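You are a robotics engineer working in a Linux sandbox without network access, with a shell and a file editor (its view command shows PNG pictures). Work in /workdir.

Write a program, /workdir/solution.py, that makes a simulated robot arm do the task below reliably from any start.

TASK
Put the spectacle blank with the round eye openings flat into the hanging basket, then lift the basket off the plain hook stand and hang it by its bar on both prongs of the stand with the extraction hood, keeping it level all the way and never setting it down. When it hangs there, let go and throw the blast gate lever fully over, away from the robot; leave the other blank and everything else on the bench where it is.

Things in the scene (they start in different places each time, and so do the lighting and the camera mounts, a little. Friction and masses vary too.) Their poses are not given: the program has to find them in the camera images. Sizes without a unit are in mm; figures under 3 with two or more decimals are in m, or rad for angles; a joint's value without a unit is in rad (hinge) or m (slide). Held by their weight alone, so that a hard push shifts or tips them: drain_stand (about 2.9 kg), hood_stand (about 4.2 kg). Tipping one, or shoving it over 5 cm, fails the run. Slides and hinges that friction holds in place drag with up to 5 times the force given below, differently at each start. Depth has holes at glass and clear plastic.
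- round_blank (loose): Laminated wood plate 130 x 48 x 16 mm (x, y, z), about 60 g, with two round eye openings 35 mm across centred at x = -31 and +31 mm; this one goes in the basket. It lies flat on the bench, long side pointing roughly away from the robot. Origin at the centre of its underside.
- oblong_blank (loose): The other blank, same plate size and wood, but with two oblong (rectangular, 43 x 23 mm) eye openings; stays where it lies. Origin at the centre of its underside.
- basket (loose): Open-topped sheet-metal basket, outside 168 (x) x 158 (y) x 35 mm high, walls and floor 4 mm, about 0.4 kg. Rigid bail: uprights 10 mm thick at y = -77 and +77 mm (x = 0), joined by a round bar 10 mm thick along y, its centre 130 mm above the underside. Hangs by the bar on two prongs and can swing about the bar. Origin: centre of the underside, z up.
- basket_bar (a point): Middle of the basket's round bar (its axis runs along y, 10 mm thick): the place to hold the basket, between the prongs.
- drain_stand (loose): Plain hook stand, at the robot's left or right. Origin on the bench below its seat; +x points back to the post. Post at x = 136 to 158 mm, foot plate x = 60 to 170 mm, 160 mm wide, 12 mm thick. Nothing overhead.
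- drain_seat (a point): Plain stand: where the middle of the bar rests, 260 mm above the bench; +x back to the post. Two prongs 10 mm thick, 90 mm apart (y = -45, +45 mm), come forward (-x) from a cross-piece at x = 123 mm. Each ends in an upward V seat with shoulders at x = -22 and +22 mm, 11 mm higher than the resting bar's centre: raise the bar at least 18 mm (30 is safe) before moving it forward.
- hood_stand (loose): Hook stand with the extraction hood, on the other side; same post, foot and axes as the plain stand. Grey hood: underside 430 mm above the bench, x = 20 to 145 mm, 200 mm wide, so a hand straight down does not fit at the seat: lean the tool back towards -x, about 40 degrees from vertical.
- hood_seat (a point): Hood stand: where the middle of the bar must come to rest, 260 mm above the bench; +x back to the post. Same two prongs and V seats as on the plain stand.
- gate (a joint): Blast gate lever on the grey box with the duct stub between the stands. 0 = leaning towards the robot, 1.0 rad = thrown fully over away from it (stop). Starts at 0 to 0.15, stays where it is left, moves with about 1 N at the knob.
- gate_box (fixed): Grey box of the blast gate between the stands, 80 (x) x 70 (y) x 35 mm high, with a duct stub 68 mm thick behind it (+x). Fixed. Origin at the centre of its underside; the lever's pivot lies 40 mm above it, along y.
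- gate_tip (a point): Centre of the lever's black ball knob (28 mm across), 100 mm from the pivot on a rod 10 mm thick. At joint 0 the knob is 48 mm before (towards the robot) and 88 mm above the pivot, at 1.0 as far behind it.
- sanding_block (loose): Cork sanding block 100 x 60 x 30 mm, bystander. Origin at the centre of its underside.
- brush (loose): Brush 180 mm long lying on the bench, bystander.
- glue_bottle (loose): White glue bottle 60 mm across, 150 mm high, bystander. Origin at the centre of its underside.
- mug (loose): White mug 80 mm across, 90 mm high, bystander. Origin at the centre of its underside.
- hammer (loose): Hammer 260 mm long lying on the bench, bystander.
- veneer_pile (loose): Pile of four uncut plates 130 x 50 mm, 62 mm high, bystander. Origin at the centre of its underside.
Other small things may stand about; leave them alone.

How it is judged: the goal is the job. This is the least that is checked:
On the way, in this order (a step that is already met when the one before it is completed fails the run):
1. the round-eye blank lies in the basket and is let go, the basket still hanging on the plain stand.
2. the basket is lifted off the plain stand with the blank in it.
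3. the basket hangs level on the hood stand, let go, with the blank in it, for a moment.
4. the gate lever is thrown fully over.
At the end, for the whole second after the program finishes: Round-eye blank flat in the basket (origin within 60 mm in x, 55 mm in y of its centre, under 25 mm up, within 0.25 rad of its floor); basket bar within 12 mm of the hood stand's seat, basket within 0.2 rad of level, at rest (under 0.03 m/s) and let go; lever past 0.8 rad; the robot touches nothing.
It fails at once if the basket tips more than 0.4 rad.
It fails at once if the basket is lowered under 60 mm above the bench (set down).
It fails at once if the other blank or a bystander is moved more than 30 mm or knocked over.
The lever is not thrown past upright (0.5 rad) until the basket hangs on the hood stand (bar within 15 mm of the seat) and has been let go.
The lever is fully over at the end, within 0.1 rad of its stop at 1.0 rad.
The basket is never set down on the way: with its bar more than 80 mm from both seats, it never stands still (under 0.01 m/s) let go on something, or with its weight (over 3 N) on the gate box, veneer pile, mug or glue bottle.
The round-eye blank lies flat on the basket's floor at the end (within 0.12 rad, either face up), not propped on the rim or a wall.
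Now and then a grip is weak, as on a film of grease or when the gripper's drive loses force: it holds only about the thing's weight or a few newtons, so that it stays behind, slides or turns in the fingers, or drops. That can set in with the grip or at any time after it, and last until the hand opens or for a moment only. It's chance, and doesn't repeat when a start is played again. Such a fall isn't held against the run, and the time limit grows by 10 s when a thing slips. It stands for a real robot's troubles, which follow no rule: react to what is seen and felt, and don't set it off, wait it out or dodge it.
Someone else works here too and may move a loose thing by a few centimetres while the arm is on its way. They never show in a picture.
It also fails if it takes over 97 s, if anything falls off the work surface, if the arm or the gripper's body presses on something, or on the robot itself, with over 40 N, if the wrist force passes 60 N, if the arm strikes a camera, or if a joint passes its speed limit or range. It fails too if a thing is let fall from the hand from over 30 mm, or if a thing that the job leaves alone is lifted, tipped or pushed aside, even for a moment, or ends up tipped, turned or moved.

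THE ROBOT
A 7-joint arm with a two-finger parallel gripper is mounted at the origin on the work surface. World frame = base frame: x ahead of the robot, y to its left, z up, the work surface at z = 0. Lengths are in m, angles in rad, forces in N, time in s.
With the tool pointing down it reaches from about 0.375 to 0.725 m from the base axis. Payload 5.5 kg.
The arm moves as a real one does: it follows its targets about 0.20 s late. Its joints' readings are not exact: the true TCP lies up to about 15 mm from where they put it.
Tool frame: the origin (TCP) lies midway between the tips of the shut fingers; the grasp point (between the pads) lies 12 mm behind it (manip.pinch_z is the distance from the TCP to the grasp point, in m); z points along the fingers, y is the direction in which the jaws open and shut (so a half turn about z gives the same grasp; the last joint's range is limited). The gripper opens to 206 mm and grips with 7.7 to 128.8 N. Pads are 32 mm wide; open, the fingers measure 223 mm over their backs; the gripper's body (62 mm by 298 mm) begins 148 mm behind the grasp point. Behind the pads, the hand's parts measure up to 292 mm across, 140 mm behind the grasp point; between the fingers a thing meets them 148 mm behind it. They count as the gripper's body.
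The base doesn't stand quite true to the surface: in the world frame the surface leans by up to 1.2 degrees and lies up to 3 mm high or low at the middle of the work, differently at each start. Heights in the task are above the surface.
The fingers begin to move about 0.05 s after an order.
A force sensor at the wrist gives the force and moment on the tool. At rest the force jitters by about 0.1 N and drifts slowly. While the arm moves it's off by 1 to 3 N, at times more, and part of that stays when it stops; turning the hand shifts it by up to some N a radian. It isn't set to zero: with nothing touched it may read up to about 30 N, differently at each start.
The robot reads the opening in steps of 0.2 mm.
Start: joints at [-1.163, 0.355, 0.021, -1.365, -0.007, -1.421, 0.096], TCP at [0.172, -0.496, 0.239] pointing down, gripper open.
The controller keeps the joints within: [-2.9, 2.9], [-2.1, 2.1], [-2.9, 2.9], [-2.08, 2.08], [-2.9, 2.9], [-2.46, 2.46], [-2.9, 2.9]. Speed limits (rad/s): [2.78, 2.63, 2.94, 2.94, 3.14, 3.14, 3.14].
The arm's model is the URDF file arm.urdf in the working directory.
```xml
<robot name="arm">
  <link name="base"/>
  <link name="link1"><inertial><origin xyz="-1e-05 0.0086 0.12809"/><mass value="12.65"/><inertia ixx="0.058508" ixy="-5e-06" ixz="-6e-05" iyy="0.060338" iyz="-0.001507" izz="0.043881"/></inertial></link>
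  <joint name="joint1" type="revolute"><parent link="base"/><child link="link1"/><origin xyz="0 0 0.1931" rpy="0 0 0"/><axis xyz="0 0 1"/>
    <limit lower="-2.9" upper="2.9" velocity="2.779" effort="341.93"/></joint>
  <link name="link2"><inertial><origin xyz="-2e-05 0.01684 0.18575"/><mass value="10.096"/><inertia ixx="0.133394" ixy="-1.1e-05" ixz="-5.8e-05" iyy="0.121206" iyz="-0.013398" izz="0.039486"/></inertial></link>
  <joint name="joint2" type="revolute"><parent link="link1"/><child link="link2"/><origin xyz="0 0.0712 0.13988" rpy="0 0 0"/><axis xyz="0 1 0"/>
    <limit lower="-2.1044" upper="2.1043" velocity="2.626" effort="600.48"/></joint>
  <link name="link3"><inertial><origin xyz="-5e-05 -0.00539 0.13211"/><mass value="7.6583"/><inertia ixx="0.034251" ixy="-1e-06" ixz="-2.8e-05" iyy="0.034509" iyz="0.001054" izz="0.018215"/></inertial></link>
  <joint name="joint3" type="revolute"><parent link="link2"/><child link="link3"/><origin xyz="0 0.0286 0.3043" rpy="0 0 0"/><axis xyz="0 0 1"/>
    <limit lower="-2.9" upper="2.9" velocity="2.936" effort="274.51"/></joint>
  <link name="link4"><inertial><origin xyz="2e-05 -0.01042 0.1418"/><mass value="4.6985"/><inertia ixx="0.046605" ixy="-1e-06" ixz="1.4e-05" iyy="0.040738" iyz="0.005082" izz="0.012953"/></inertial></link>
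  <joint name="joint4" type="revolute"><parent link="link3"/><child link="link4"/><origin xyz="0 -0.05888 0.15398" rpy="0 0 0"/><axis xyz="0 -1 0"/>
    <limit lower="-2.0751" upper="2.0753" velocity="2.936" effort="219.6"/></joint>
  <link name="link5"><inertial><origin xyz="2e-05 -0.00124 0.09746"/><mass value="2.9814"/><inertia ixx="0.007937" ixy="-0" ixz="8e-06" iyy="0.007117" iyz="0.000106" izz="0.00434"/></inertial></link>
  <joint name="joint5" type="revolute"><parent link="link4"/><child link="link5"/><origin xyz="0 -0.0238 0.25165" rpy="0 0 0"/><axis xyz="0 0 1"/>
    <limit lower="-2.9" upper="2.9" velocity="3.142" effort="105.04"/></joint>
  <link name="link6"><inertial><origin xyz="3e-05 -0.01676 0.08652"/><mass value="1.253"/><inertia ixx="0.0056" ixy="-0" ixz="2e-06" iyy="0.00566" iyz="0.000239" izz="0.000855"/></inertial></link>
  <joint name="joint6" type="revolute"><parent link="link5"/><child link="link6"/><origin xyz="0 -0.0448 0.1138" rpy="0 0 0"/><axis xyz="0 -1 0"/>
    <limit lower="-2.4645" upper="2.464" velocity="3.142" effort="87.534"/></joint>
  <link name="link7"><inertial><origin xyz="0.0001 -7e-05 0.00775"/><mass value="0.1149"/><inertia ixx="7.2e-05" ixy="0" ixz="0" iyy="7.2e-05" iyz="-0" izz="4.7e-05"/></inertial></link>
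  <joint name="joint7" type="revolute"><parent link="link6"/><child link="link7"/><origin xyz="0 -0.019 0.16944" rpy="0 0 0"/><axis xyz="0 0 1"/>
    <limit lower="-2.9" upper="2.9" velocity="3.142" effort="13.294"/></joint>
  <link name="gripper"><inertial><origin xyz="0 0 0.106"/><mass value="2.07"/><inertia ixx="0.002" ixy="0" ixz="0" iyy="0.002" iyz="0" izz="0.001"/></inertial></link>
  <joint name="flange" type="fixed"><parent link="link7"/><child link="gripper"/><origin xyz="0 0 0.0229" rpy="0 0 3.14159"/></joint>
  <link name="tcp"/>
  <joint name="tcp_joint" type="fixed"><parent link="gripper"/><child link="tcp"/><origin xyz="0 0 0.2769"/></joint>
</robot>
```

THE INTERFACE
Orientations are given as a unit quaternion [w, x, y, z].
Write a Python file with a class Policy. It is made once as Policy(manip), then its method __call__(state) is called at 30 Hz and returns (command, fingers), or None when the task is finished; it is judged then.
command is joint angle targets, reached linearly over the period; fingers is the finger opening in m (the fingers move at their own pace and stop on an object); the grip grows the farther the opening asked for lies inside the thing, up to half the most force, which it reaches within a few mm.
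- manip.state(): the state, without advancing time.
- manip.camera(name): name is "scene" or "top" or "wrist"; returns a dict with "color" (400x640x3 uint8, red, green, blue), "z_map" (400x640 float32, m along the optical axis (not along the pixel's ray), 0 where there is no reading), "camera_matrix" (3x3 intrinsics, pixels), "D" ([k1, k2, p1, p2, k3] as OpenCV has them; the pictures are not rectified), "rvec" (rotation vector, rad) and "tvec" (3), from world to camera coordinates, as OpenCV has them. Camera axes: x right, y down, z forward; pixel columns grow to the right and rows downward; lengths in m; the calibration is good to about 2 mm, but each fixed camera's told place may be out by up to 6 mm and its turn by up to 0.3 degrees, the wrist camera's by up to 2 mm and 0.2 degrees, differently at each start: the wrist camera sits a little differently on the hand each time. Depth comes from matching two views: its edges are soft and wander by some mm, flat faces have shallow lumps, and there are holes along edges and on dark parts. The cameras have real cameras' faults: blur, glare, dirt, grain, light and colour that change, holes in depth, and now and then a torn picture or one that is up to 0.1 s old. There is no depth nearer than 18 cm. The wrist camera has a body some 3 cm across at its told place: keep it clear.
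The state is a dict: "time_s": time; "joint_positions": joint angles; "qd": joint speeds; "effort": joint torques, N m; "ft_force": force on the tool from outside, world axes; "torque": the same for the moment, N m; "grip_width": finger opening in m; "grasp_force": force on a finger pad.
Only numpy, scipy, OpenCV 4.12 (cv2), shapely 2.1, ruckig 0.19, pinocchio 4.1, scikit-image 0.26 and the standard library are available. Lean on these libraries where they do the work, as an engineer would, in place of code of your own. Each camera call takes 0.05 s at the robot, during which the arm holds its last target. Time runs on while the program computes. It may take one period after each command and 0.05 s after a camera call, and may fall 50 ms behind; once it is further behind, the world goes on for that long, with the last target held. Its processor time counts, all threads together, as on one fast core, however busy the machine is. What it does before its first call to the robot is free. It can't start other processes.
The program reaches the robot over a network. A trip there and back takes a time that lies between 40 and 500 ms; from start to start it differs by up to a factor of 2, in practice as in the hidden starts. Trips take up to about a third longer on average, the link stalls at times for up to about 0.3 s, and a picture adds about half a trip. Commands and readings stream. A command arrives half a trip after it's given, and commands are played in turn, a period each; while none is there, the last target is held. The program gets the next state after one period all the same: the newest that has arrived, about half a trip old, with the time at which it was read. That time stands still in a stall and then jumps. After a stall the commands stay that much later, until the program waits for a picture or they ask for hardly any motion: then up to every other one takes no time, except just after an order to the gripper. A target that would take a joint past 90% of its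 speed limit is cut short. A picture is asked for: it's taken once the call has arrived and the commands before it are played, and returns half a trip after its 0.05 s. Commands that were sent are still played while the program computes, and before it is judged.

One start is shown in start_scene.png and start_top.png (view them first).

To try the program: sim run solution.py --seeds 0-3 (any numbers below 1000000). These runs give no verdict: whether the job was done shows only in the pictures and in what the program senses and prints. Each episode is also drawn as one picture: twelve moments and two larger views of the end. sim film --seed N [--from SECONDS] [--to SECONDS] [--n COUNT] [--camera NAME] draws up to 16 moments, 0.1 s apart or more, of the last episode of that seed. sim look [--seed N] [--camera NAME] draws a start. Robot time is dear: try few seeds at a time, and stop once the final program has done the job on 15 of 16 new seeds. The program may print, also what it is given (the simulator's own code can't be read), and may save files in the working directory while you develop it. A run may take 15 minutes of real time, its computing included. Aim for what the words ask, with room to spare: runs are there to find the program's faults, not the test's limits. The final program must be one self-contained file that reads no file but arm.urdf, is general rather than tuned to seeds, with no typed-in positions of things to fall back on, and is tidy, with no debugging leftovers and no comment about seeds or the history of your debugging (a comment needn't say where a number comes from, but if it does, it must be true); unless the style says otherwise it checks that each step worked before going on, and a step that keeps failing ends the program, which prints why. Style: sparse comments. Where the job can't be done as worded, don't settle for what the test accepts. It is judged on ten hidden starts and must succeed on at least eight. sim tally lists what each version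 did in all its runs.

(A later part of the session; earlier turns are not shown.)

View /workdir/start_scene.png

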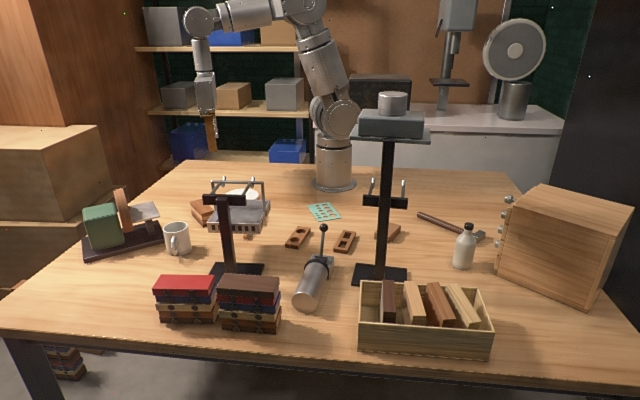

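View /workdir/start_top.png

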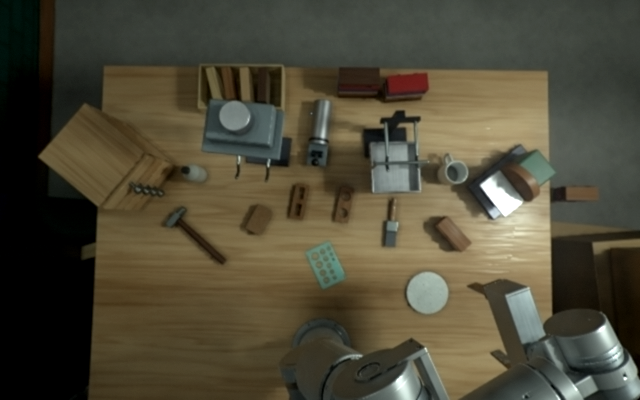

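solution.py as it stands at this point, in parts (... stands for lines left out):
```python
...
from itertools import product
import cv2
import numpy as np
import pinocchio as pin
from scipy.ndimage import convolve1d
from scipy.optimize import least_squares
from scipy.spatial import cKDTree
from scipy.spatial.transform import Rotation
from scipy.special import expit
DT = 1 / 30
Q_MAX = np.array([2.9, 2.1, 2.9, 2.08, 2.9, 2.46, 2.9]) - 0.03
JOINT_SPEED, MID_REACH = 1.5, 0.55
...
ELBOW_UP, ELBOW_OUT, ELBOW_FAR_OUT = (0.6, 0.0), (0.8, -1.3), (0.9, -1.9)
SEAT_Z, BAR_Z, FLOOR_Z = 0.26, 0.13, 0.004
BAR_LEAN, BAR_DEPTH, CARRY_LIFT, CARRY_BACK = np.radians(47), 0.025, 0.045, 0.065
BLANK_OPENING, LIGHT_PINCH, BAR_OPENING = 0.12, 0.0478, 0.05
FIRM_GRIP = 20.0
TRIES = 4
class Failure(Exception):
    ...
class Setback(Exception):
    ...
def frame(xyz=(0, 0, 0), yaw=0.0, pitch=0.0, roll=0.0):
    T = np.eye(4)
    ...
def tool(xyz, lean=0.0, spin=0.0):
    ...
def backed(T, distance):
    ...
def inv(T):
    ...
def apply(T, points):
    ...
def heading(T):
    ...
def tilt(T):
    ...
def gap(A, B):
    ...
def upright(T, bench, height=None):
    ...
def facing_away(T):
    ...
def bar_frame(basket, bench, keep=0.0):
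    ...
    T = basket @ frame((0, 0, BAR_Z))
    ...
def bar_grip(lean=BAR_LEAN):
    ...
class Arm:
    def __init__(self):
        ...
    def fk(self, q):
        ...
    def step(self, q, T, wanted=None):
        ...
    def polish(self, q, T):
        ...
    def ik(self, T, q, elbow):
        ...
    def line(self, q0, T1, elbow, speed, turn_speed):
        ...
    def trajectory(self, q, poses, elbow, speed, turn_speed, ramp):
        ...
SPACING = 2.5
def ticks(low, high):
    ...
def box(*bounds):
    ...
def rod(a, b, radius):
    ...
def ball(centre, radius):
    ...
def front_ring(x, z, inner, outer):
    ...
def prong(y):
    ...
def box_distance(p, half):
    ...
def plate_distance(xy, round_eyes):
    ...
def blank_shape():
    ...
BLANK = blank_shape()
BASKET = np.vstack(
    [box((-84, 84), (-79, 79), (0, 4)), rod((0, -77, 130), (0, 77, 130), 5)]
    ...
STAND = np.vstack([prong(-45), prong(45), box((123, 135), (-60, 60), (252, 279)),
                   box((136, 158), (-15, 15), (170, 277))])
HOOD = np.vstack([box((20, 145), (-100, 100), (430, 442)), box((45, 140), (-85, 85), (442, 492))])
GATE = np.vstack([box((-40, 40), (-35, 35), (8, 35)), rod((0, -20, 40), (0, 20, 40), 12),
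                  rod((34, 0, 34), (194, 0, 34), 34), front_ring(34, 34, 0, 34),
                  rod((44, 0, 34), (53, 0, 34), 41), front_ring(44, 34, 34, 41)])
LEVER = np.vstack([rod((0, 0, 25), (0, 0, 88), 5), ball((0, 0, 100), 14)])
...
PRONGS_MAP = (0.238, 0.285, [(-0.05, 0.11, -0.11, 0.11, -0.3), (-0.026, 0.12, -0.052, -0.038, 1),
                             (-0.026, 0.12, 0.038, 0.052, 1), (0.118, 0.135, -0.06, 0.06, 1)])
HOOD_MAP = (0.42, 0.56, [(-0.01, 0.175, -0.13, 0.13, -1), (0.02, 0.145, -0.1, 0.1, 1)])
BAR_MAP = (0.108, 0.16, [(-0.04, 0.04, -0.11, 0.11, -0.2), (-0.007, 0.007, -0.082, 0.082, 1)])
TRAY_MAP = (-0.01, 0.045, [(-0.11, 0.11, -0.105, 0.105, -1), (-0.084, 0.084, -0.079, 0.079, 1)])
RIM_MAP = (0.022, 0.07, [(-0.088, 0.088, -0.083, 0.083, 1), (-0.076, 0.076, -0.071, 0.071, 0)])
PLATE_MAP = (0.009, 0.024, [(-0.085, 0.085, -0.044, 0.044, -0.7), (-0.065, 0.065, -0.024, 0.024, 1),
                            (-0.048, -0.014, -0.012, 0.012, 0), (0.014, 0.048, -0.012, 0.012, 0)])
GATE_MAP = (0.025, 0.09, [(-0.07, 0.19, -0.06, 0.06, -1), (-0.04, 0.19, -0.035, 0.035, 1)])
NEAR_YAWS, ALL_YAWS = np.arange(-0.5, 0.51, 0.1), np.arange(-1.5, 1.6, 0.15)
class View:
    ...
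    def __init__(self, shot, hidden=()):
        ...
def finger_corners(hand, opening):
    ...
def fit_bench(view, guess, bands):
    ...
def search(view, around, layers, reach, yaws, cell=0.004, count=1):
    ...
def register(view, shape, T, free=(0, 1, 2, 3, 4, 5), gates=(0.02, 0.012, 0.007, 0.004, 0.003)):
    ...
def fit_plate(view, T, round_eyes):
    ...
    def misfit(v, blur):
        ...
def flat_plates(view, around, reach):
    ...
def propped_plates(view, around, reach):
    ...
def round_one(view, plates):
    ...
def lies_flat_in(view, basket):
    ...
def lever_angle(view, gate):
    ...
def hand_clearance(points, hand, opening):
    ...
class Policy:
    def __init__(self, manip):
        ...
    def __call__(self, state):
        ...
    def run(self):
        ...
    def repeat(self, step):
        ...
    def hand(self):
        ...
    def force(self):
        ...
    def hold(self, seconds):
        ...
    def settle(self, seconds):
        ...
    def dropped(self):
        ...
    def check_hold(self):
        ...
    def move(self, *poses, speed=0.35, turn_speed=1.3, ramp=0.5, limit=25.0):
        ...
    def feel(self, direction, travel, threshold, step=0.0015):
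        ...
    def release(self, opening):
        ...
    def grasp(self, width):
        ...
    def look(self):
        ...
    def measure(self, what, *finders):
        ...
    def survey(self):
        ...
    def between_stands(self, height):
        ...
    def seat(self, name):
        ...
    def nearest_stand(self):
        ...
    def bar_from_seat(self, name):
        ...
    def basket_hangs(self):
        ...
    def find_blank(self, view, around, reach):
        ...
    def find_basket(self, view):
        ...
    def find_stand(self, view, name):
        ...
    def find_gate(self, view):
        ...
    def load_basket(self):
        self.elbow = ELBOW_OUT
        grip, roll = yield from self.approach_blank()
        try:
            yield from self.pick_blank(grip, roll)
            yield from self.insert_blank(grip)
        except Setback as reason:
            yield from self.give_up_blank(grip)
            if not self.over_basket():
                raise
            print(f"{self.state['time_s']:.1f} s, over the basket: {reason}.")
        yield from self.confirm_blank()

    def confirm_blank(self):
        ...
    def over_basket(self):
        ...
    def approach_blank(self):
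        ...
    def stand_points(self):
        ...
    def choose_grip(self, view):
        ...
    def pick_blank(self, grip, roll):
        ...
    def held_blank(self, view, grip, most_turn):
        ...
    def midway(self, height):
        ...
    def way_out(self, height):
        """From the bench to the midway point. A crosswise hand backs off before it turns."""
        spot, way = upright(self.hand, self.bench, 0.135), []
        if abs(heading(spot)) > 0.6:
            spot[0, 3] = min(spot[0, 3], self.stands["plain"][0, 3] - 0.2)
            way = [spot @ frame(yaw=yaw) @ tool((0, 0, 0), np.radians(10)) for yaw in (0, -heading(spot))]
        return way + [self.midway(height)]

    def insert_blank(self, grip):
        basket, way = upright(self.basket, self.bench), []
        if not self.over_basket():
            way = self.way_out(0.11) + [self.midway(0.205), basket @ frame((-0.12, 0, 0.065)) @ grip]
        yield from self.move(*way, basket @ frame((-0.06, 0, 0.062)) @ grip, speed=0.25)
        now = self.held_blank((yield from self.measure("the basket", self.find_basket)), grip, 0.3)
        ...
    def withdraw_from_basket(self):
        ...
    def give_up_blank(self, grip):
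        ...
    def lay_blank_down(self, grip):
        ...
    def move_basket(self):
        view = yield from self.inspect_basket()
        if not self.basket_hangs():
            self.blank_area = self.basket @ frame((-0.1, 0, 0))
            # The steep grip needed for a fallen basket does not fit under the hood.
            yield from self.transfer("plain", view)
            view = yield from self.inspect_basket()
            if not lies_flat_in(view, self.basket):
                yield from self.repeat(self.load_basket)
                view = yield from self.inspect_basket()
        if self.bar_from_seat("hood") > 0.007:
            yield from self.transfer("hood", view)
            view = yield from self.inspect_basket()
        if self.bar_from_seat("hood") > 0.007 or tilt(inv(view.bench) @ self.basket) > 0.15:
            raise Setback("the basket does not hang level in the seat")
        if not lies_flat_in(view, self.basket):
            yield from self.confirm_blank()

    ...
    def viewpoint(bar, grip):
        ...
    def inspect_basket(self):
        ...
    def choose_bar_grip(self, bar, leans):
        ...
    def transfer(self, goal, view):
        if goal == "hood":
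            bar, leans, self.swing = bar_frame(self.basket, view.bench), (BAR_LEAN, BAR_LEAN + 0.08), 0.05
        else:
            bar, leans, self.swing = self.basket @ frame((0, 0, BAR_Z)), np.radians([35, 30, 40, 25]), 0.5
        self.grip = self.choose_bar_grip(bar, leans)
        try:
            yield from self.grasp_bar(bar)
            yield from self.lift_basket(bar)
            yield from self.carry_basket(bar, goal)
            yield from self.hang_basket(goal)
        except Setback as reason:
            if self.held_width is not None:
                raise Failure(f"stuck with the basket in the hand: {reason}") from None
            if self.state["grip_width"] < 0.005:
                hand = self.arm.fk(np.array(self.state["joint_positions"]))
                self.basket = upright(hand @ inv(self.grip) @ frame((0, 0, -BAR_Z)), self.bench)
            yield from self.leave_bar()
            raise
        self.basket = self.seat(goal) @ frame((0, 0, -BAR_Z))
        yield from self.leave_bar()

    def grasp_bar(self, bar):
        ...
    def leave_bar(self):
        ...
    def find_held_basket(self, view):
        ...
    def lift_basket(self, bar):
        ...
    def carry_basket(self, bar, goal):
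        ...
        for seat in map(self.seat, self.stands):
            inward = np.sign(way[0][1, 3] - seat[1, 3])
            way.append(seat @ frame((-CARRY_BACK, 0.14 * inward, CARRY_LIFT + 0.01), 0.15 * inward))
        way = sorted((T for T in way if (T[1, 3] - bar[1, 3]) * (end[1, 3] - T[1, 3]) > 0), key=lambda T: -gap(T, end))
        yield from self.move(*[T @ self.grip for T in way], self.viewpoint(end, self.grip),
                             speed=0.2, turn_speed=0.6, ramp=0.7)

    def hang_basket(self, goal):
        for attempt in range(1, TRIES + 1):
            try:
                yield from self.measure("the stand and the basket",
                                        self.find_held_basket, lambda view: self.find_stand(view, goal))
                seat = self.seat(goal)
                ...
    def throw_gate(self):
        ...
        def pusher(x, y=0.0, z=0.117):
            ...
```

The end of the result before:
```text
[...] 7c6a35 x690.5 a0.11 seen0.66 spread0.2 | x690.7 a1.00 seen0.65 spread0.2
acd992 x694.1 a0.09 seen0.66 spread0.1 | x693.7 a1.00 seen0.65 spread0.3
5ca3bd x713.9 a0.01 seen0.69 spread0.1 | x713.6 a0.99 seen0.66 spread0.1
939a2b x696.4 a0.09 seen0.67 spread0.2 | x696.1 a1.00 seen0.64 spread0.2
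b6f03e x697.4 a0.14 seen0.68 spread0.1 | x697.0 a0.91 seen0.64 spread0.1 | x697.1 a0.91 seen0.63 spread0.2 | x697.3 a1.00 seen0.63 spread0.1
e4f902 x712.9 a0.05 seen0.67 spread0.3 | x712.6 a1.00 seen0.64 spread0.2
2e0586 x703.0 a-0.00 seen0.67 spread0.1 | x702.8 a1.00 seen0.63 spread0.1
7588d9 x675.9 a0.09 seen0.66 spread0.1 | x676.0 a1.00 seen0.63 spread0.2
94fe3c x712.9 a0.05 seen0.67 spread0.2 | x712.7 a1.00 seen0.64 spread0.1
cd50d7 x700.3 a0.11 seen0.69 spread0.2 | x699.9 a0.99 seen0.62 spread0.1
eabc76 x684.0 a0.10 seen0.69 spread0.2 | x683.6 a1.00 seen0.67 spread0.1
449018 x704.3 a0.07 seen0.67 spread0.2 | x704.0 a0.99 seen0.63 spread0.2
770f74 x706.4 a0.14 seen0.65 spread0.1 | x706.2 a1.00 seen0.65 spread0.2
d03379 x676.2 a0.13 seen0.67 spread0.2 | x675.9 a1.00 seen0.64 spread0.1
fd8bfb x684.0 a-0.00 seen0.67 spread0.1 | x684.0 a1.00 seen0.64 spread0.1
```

```bash
cd /workdir; cat > dev/t6.py <<'E'
exec(open('solution.py').read())
import pickle,glob,sys
arm=Arm();rng=np.random.default_rng(0)
def spread(v,sh,T,**k):
    r=[register(v,sh,upright(T,v.bench)@frame((dx,dy,rng.uniform(-.003,.003)),rng.uniform(-.06,.06)),**k) for dx,dy in product((-.007,.007),repeat=2)]
    return '%.2f/%.1f'%(min(x[1] for x in r),1000*max(gap(x[0]@frame((0,0,.13)),T@frame((0,0,.13))) for x in r))
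for f in sorted(glob.glob('data/r_*'))[int(sys.argv[1])::4]:
  d=pickle.load(open(f,'rb'))
  if not any(x[4]=='inspect_basket' for x in d['shots']) or '7c6a35' in f:continue
  class M:
    def state(s):return d['log'][0][0]
    def camera(s,n):return d['shots'][0][1]
  P=Policy(M());P.survey();out=[];hung=False
  for n,k,st,q,ph in d['shots'][1:]:
    h=arm.fk(q);v=View(k,finger_corners(h,st['grip_width']));v.bench=fit_bench(v,P.bench,(0.02, 0.008, 0.004, 0.003, 0.002))
    if ph=='insert_blank' and abs(st['grip_width']-.048)<.003:
        g=tool((-.02,0,.007),np.radians(15));out.append('held%.2f'%register(v,BLANK,h@inv(g),free=(0,1,2,4),gates=(0.012, 0.007, 0.004, 0.003))[1])
    if ph in('insert_blank','inspect_basket'):
        if hung:P.basket=P.seat('hood')@frame((0,0,-.13))
        P.find_basket(v);out.append('B'+spread(v,BASKET,P.basket))
    if ph in('inspect_basket','hang_basket'):
        hung|=ph=='hang_basket';nm='hood' if hung else 'plain';P.find_stand(v,nm);out.append('S'+spread(v,STAND,P.stands[nm],free=(0,1,2,5)))
  print(f[7:13],' '.join(out))
E
export OMP_NUM_THREADS=1 OPENBLAS_NUM_THREADS=1; for i in 0 1 2 3; do python dev/t6.py $i > /tmp/m$i.txt & done; wait; cat /tmp/m[0-3].txt
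```

```text
52499b held0.52 B0.58/0.1 held0.50 B0.25/0.1 B0.43/0.1 B0.59/0.1 S0.55/0.0 S0.54/0.0 B0.59/0.1 S0.53/0.0
acd992 held0.57 B0.39/0.1 held0.57 B0.39/0.1 held0.52 B0.23/0.1 B0.43/0.1 B0.59/0.1 S0.58/0.0 S0.54/0.0 B0.59/0.1 S0.56/0.0
5ca3bd held0.66 B0.42/0.1 held0.61 B0.20/0.5 B0.44/0.2 B0.59/0.1 S0.57/0.0 S0.50/0.0 B0.60/0.1 S0.55/0.0
b6f03e held0.56 B0.41/0.0 held0.52 B0.23/0.1 B0.43/0.1 B0.58/0.1 S0.60/0.0 S0.55/0.0 S0.38/0.0 B0.59/0.1 S0.56/0.0
e4f902 held0.65 B0.60/0.1 held0.58 B0.29/0.1 B0.46/0.1 B0.59/0.2 S0.56/0.0 S0.59/0.0 B0.60/0.1 S0.56/0.0
2e0586 held0.56 B0.59/0.0 held0.49 B0.24/0.1 B0.43/0.1 B0.59/0.1 S0.57/0.0 S0.55/0.0 B0.60/0.1 S0.55/0.0
94fe3c held0.64 B0.60/0.1 held0.59 B0.29/0.0 B0.45/0.1 B0.60/0.1 S0.55/0.0 S0.53/0.0 B0.59/0.2 S0.56/0.0
eabc76 held0.73 B0.46/0.1 held0.66 B0.30/0.1 B0.43/0.1 B0.59/0.1 S0.63/0.0 S0.52/0.0 B0.60/0.1 S0.55/0.0
```

```bash
cd /workdir; sim run solution.py --seeds 200-207
```

```text
seed 200: ran (49.26 s, 1.68 s of it while the program computed)
  peaks (forces smoothed over 0.04 s; joint_speed as a share of its limit): {'wrist_N': 12.42, 'joint_speed': 0.54}
  printed:
    Job done.
seed 201: ran (50.45 s, 1.69 s of it while the program computed)
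  peaks (forces smoothed over 0.04 s; joint_speed as a share of its limit): {'wrist_N': 17.95, 'joint_speed': 0.54}
  printed:
    Job done.
seed 202: ran (48.59 s, 1.68 s of it while the program computed)
  peaks (forces smoothed over 0.04 s; joint_speed as a share of its limit): {'wrist_N': 23.32, 'joint_speed': 0.54}
  printed:
    Job done.
seed 203: ran (50.44 s, 1.68 s of it while the program computed)
  peaks (forces smoothed over 0.04 s; joint_speed as a share of its limit): {'wrist_N': 16.37, 'joint_speed': 0.54}; upsets: ['round_blank was moved 23 mm at 3.8 s']
  printed:
    Job done.
seed 204: ran (49.75 s, 1.49 s of it while the program computed)
  peaks (forces smoothed over 0.04 s; joint_speed as a share of its limit): {'wrist_N': 13.26, 'joint_speed': 0.54}
  printed:
    Job done.
seed 205: ran (50.67 s, 1.56 s of it while the program computed)
  peaks (forces smoothed over 0.04 s; joint_speed as a share of its limit): {'wrist_N': 14.46, 'joint_speed': 0.54}; upsets: ['round_blank was moved 21 mm at 3.7 s']
  printed:
    Job done.
seed 206: ran (50.83 s, 1.57 s of it while the program computed)
  peaks (forces smoothed over 0.04 s; joint_speed as a share of its limit): {'wrist_N': 14.71, 'joint_speed': 0.54}; upsets: ['round_blank was moved 22 mm at 3.8 s']
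  printed:
    Job done.
seed 207: ran (49.12 s, 1.44 s of it while the program computed)
  peaks (forces smoothed over 0.04 s; joint_speed as a share of its limit): {'wrist_N': 13.66, 'joint_speed': 0.54}; upsets: ['round_blank was moved 16 mm at 1.8 s']
  printed:
    Job done.
seed 200 drawn, picture: /workdir/pics/film_49_200.png
seed 201 drawn, picture: /workdir/pics/film_49_201.png
seed 202 drawn, picture: /workdir/pics/film_49_202.png
seed 203 drawn, picture: /workdir/pics/film_49_203.png
seed 204 drawn, picture: /workdir/pics/film_49_204.png
seed 205 drawn, picture: /workdir/pics/film_49_205.png
seed 206 drawn, picture: /workdir/pics/film_49_206.png
seed 207 drawn, picture: /workdir/pics/film_49_207.png
8 run
```

```bash
cd /workdir; sim run solution.py --seeds 208-215; python - <<'E'
import cv2,glob,numpy as np
for name,r in (('m.png',range(200,208)),('m2.png',range(208,216))):
    ims=[]
    for s in r:
        im=cv2.imread(glob.glob(f'pics/film_*_{s}.png')[0]);t=np.hstack([cv2.resize(im[450+30:675-20,900+50:1200-50],(434,380),interpolation=cv2.INTER_CUBIC),im[700:1080,650:1150]]);cv2.putText(t,str(s),(5,20),0,.7,(0,0,255),2);ims.append(t)
    cv2.imwrite(name,np.vstack([np.hstack(ims[i:i+2]) for i in range(0,8,2)]))
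E
sim tally
```

View /workdir/m.png

View /workdir/m2.png

```text
seed 208: ran (49.94 s, 1.77 s of it while the program computed)
  peaks (forces smoothed over 0.04 s; joint_speed as a share of its limit): {'wrist_N': 12.71, 'joint_speed': 0.54}
  printed:
    Job done.
seed 209: ran (48.9 s, 1.64 s of it while the program computed)
  peaks (forces smoothed over 0.04 s; joint_speed as a share of its limit): {'wrist_N': 15.31, 'joint_speed': 0.54}
  printed:
    Job done.
seed 210: ran (50.46 s, 1.93 s of it while the program computed)
  peaks (forces smoothed over 0.04 s; joint_speed as a share of its limit): {'wrist_N': 12.21, 'joint_speed': 0.54}; upsets: ['round_blank was moved 23 mm at 3.9 s']
  printed:
    Job done.
seed 211: ran (52.02 s, 1.93 s of it while the program computed)
  peaks (forces smoothed over 0.04 s; joint_speed as a share of its limit): {'wrist_N': 15.58, 'joint_speed': 0.54}; upsets: ['round_blank was moved 22 mm at 3.9 s']
  printed:
    Job done.
seed 212: ran (47.76 s, 1.49 s of it while the program computed)
  peaks (forces smoothed over 0.04 s; joint_speed as a share of its limit): {'wrist_N': 14.09, 'joint_speed': 0.54}
  printed:
    Job done.
seed 213: ran (49.17 s, 1.72 s of it while the program computed)
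  peaks (forces smoothed over 0.04 s; joint_speed as a share of its limit): {'wrist_N': 13.91, 'joint_speed': 0.54}
  printed:
    Job done.
seed 214: ran (49.8 s, 1.48 s of it while the program computed)
  peaks (forces smoothed over 0.04 s; joint_speed as a share of its limit): {'wrist_N': 9.73, 'joint_speed': 0.54}; upsets: ['round_blank was moved 24 mm at 2.7 s']
  printed:
    Job done.
seed 215: ran (50.25 s, 1.44 s of it while the program computed)
  peaks (forces smoothed over 0.04 s; joint_speed as a share of its limit): {'wrist_N': 19.04, 'joint_speed': 0.54}; upsets: ['round_blank was moved 25 mm at 2.2 s']
  printed:
    Job done.
seed 208 drawn, picture: /workdir/pics/film_57_208.png
seed 209 drawn, picture: /workdir/pics/film_57_209.png
seed 210 drawn, picture: /workdir/pics/film_57_210.png
seed 211 drawn, picture: /workdir/pics/film_57_211.png
seed 212 drawn, picture: /workdir/pics/film_57_212.png
seed 213 drawn, picture: /workdir/pics/film_57_213.png
seed 214 drawn, picture: /workdir/pics/film_57_214.png
seed 215 drawn, picture: /workdir/pics/film_57_215.png
8 run
versions 1-8: 25 runs
version 9, dev/runf.py: 1 runs, on seeds 12; peak wrist force 18 N, highest fall 52 mm, largest shift of a thing to be left alone 0 mm
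version 10, dev/runf.py: 1 runs, on seeds 13; peak wrist force 5 N, highest fall 42 mm, largest shift of a thing to be left alone 2 mm
version 11, dev/runf.py: 1 runs, on seeds 13; peak wrist force 64 N, highest fall 49 mm, largest shift of a thing to be left alone 0 mm
version 12, dev/runf.py: 1 runs, on seeds 14; peak wrist force 11 N, highest fall 14 mm, largest shift of a thing to be left alone 0 mm
version 13, dev/runf.py: 1 runs, on seeds 15; peak wrist force 13 N, highest fall 111 mm, largest shift of a thing to be left alone 11 mm
version 14, dev/runf.py: 1 runs, on seeds 13; peak wrist force 6 N, highest fall 39 mm, largest shift of a thing to be left alone 0 mm
version 15, dev/runf.py: 1 runs, on seeds 16; peak wrist force 13 N, highest fall 29 mm, largest shift of a thing to be left alone 0 mm
version 16, dev/runf.py: 1 runs, on seeds 13; peak wrist force 10 N, highest fall 34 mm, largest shift of a thing to be left alone 1 mm
version 17, dev/runf.py: 1 runs, on seeds 17; peak wrist force 6 N, highest fall 1 mm, largest shift of a thing to be left alone 0 mm
version 18, solution.py: 6 runs, on seeds 100-105; peak wrist force 17 N, highest fall 0 mm, largest shift of a thing to be left alone 0 mm
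version 19, dev/run.py: 1 runs, on seeds 104; peak wrist force 13 N, highest fall 0 mm, largest shift of a thing to be left alone 0 mm
version 20, solution.py as it stands: 16 runs, on seeds 200-215; peak wrist force 23 N, highest fall 0 mm, largest shift of a thing to be left alone 0 mm
```

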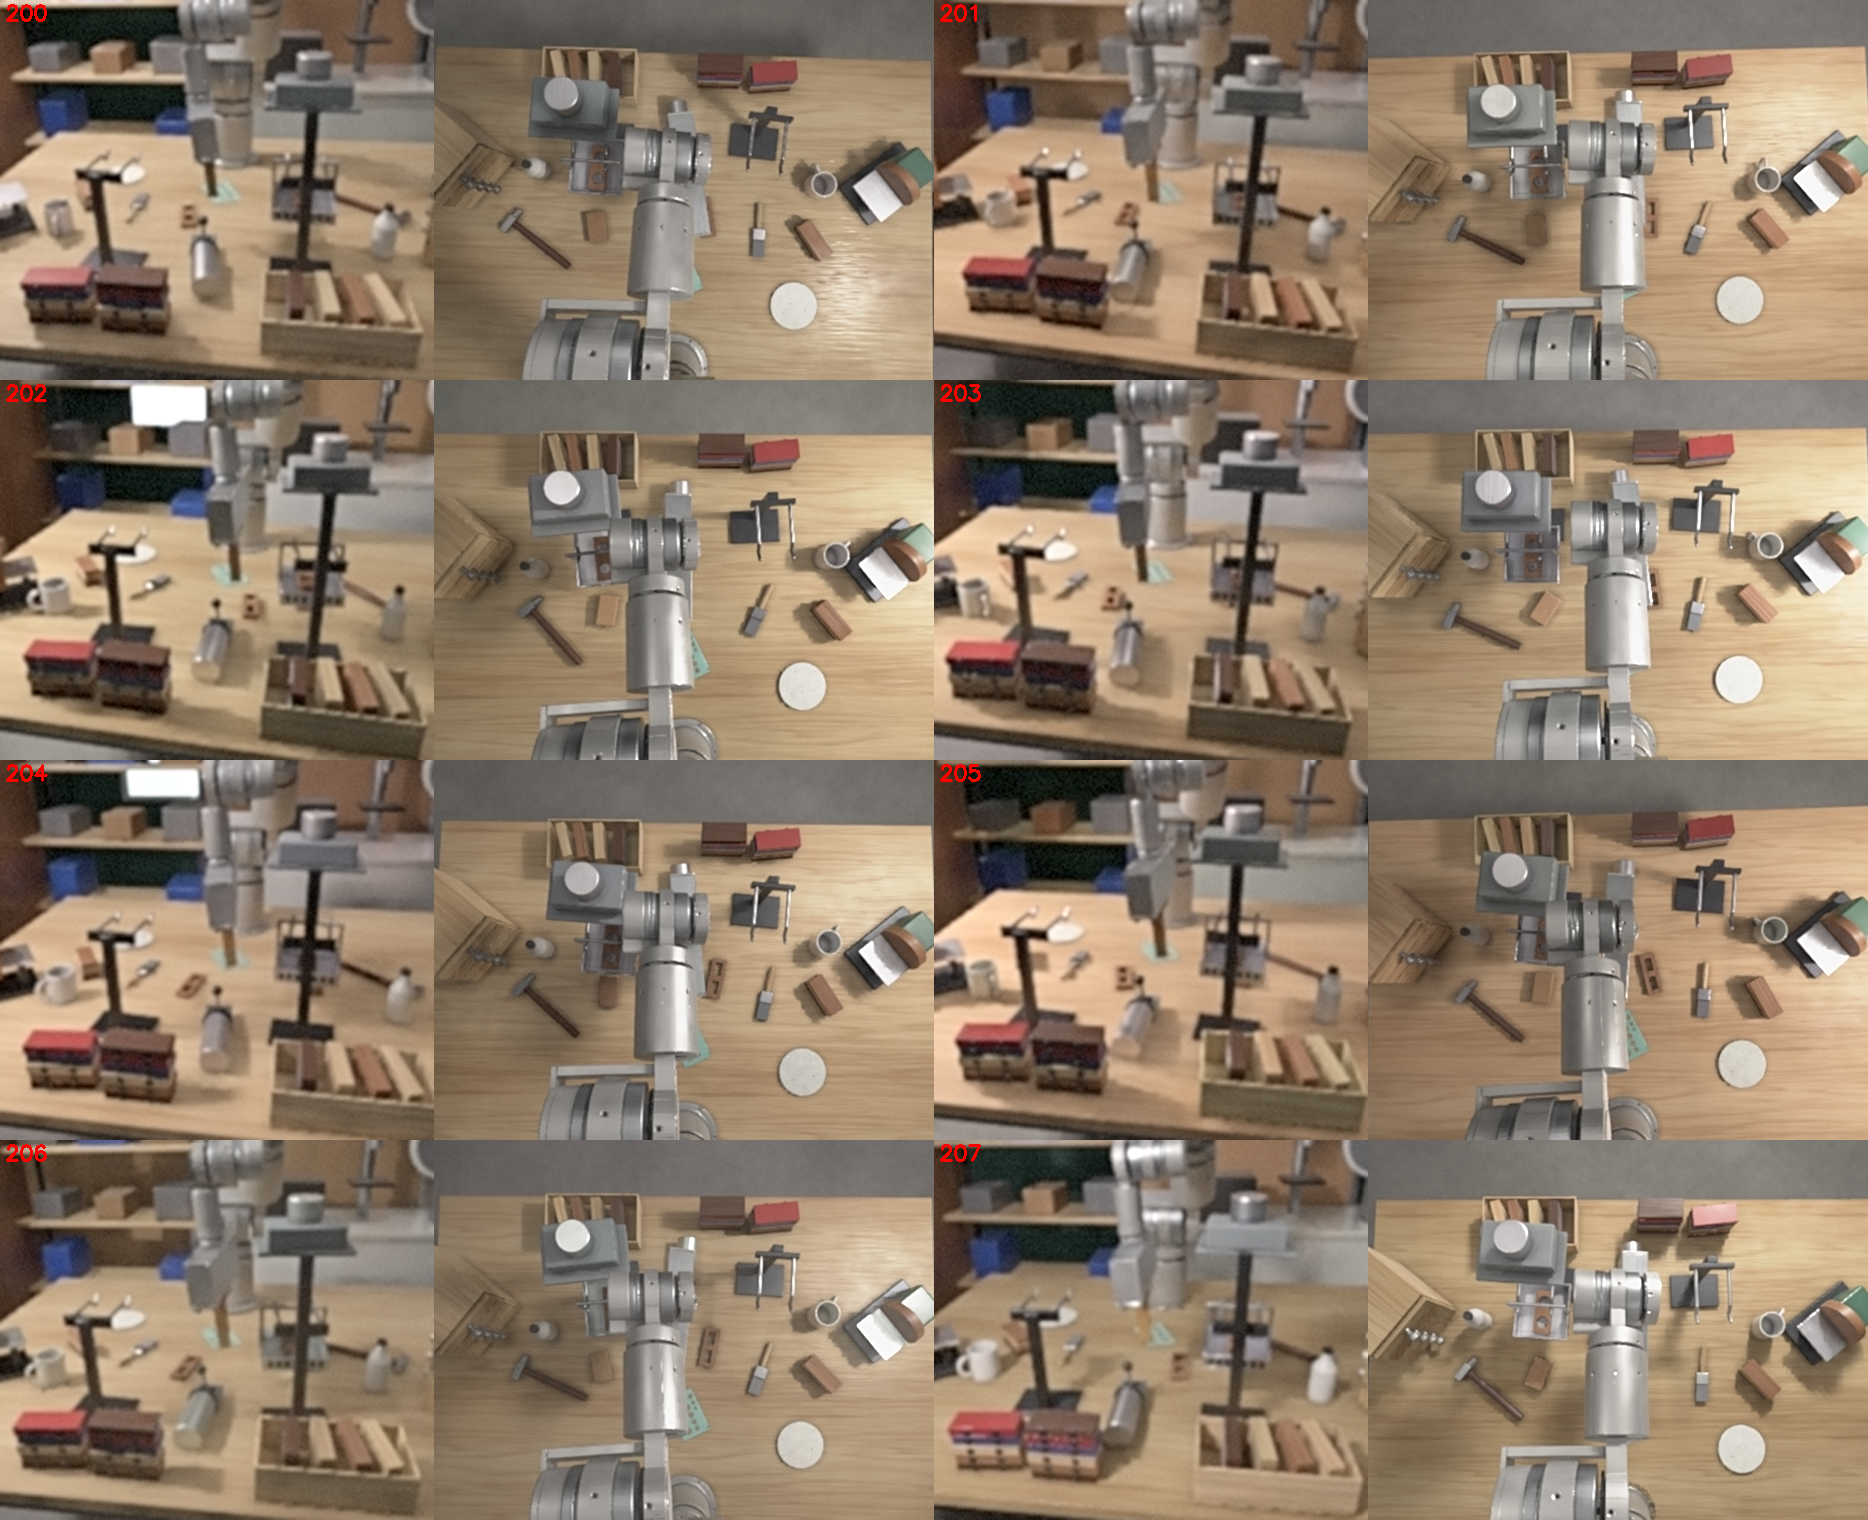

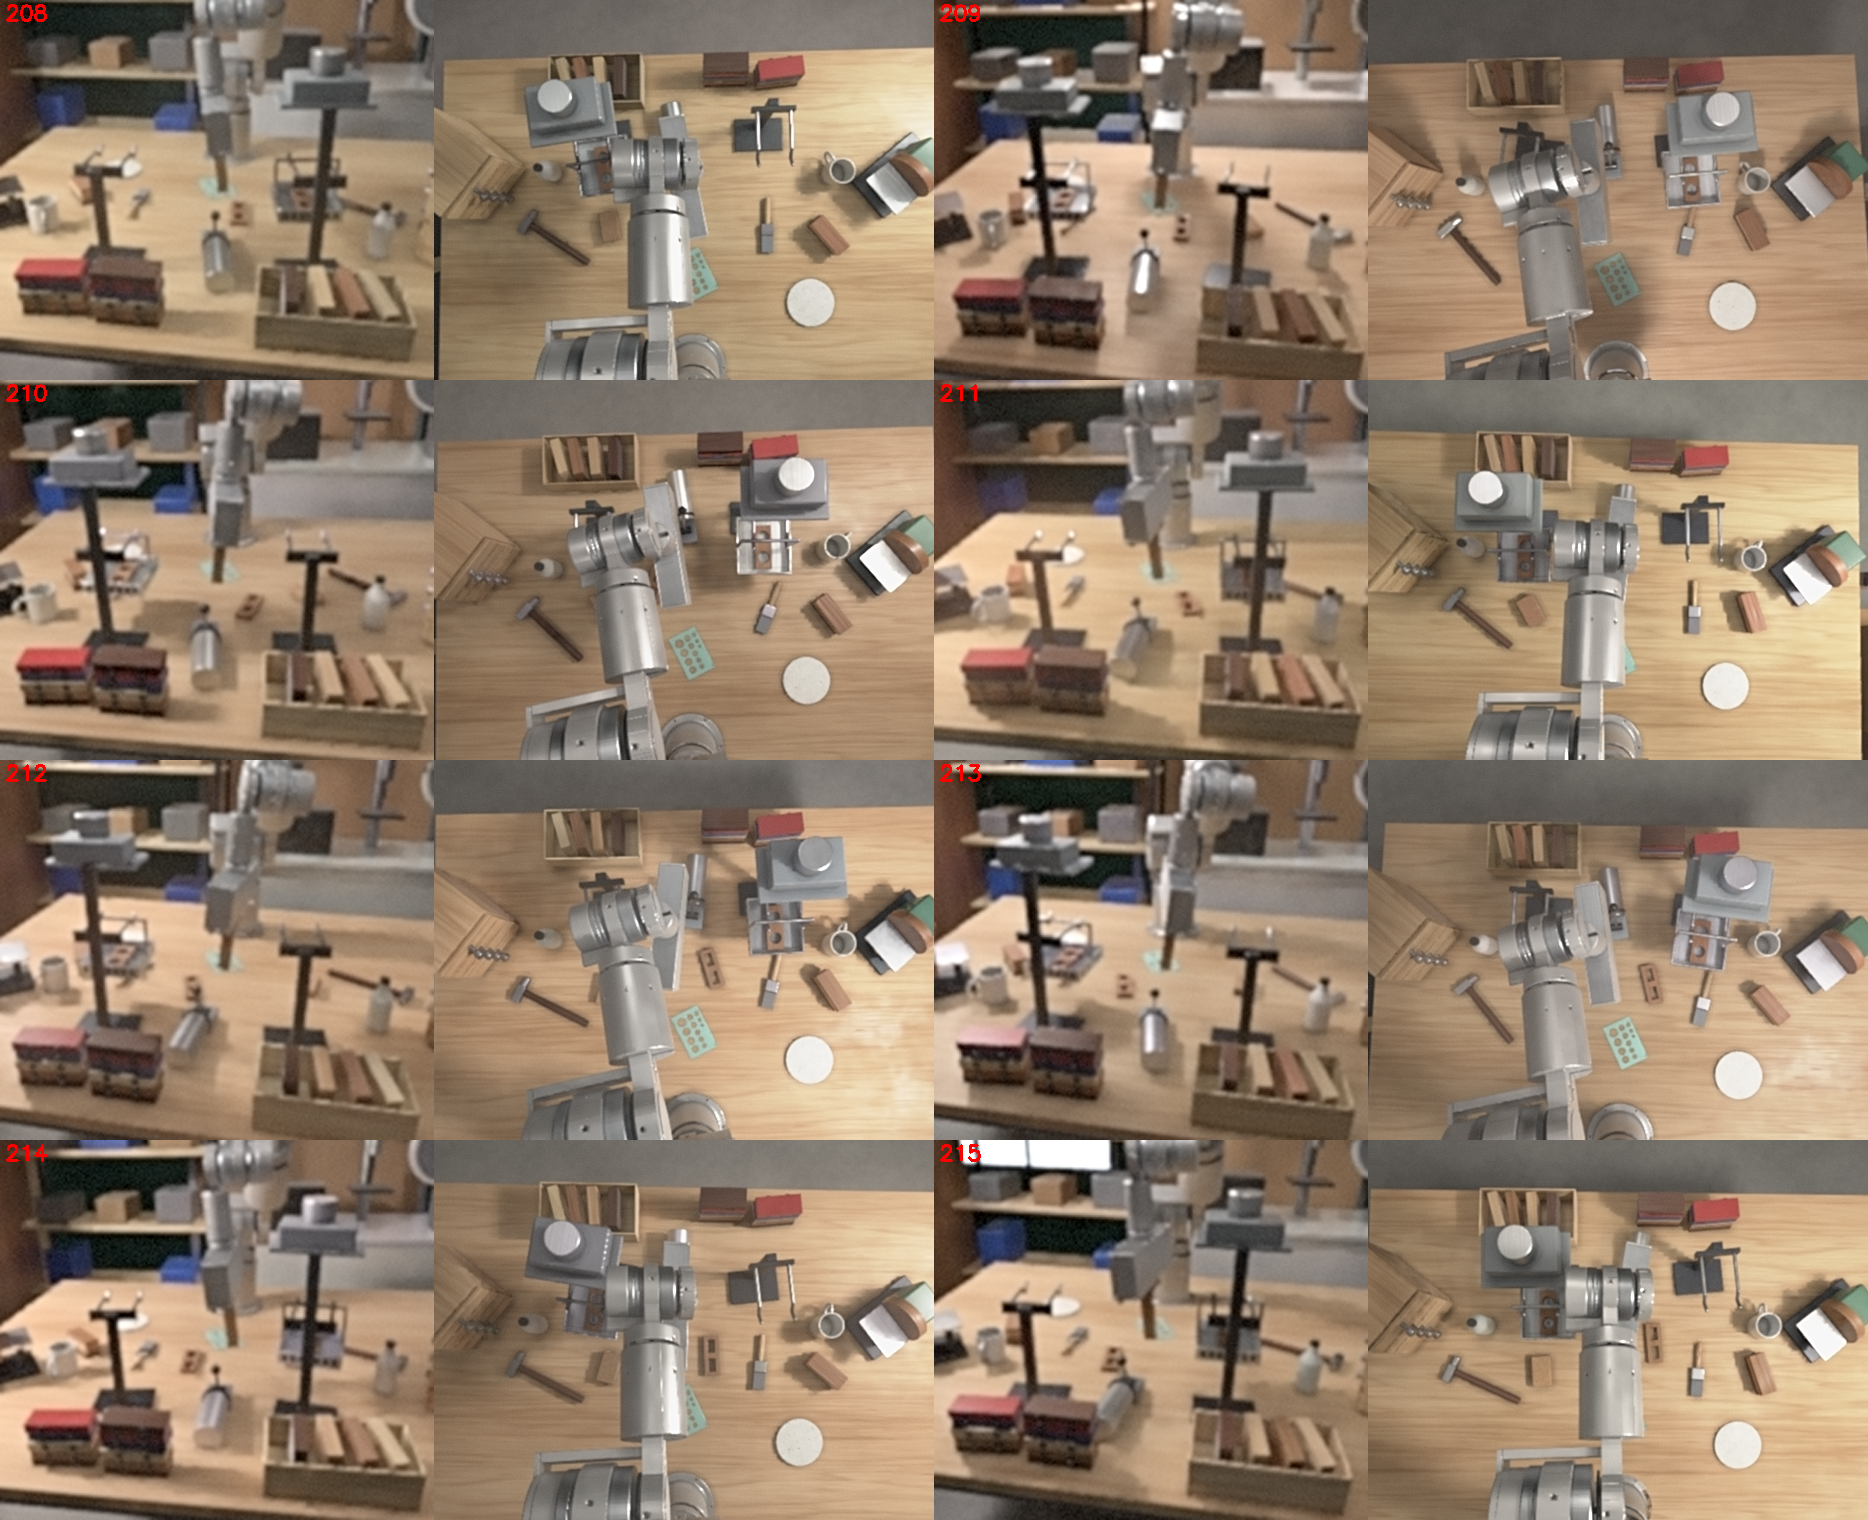

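```bash
cd /workdir; grep -nE "print|seed|open\(|pickle|^import|^from" solution.py; grep -c "#" solution.py
```

```text
6:from itertools import product
8:import cv2
9:import numpy as np
10:import pinocchio as pin
11:from scipy.ndimage import convolve1d
12:from scipy.optimize import least_squares
13:from scipy.spatial import cKDTree
14:from scipy.spatial.transform import Rotation
15:from scipy.special import expit
243:# Footprints for the coarse search: height band, then rectangles (x0, x1, y0, y1, weight).
295:    """Best (pose, score) matches of the footprints in the xy plane of `around`."""
443:            print("Job done.")
445:            print(f"Stopped: {reason}.")
452:                print(f"{self.state['time_s']:.1f} s, {step.__name__}: {reason}.")
629:            print(f"{self.state['time_s']:.1f} s, over the basket: {reason}.")
20
```

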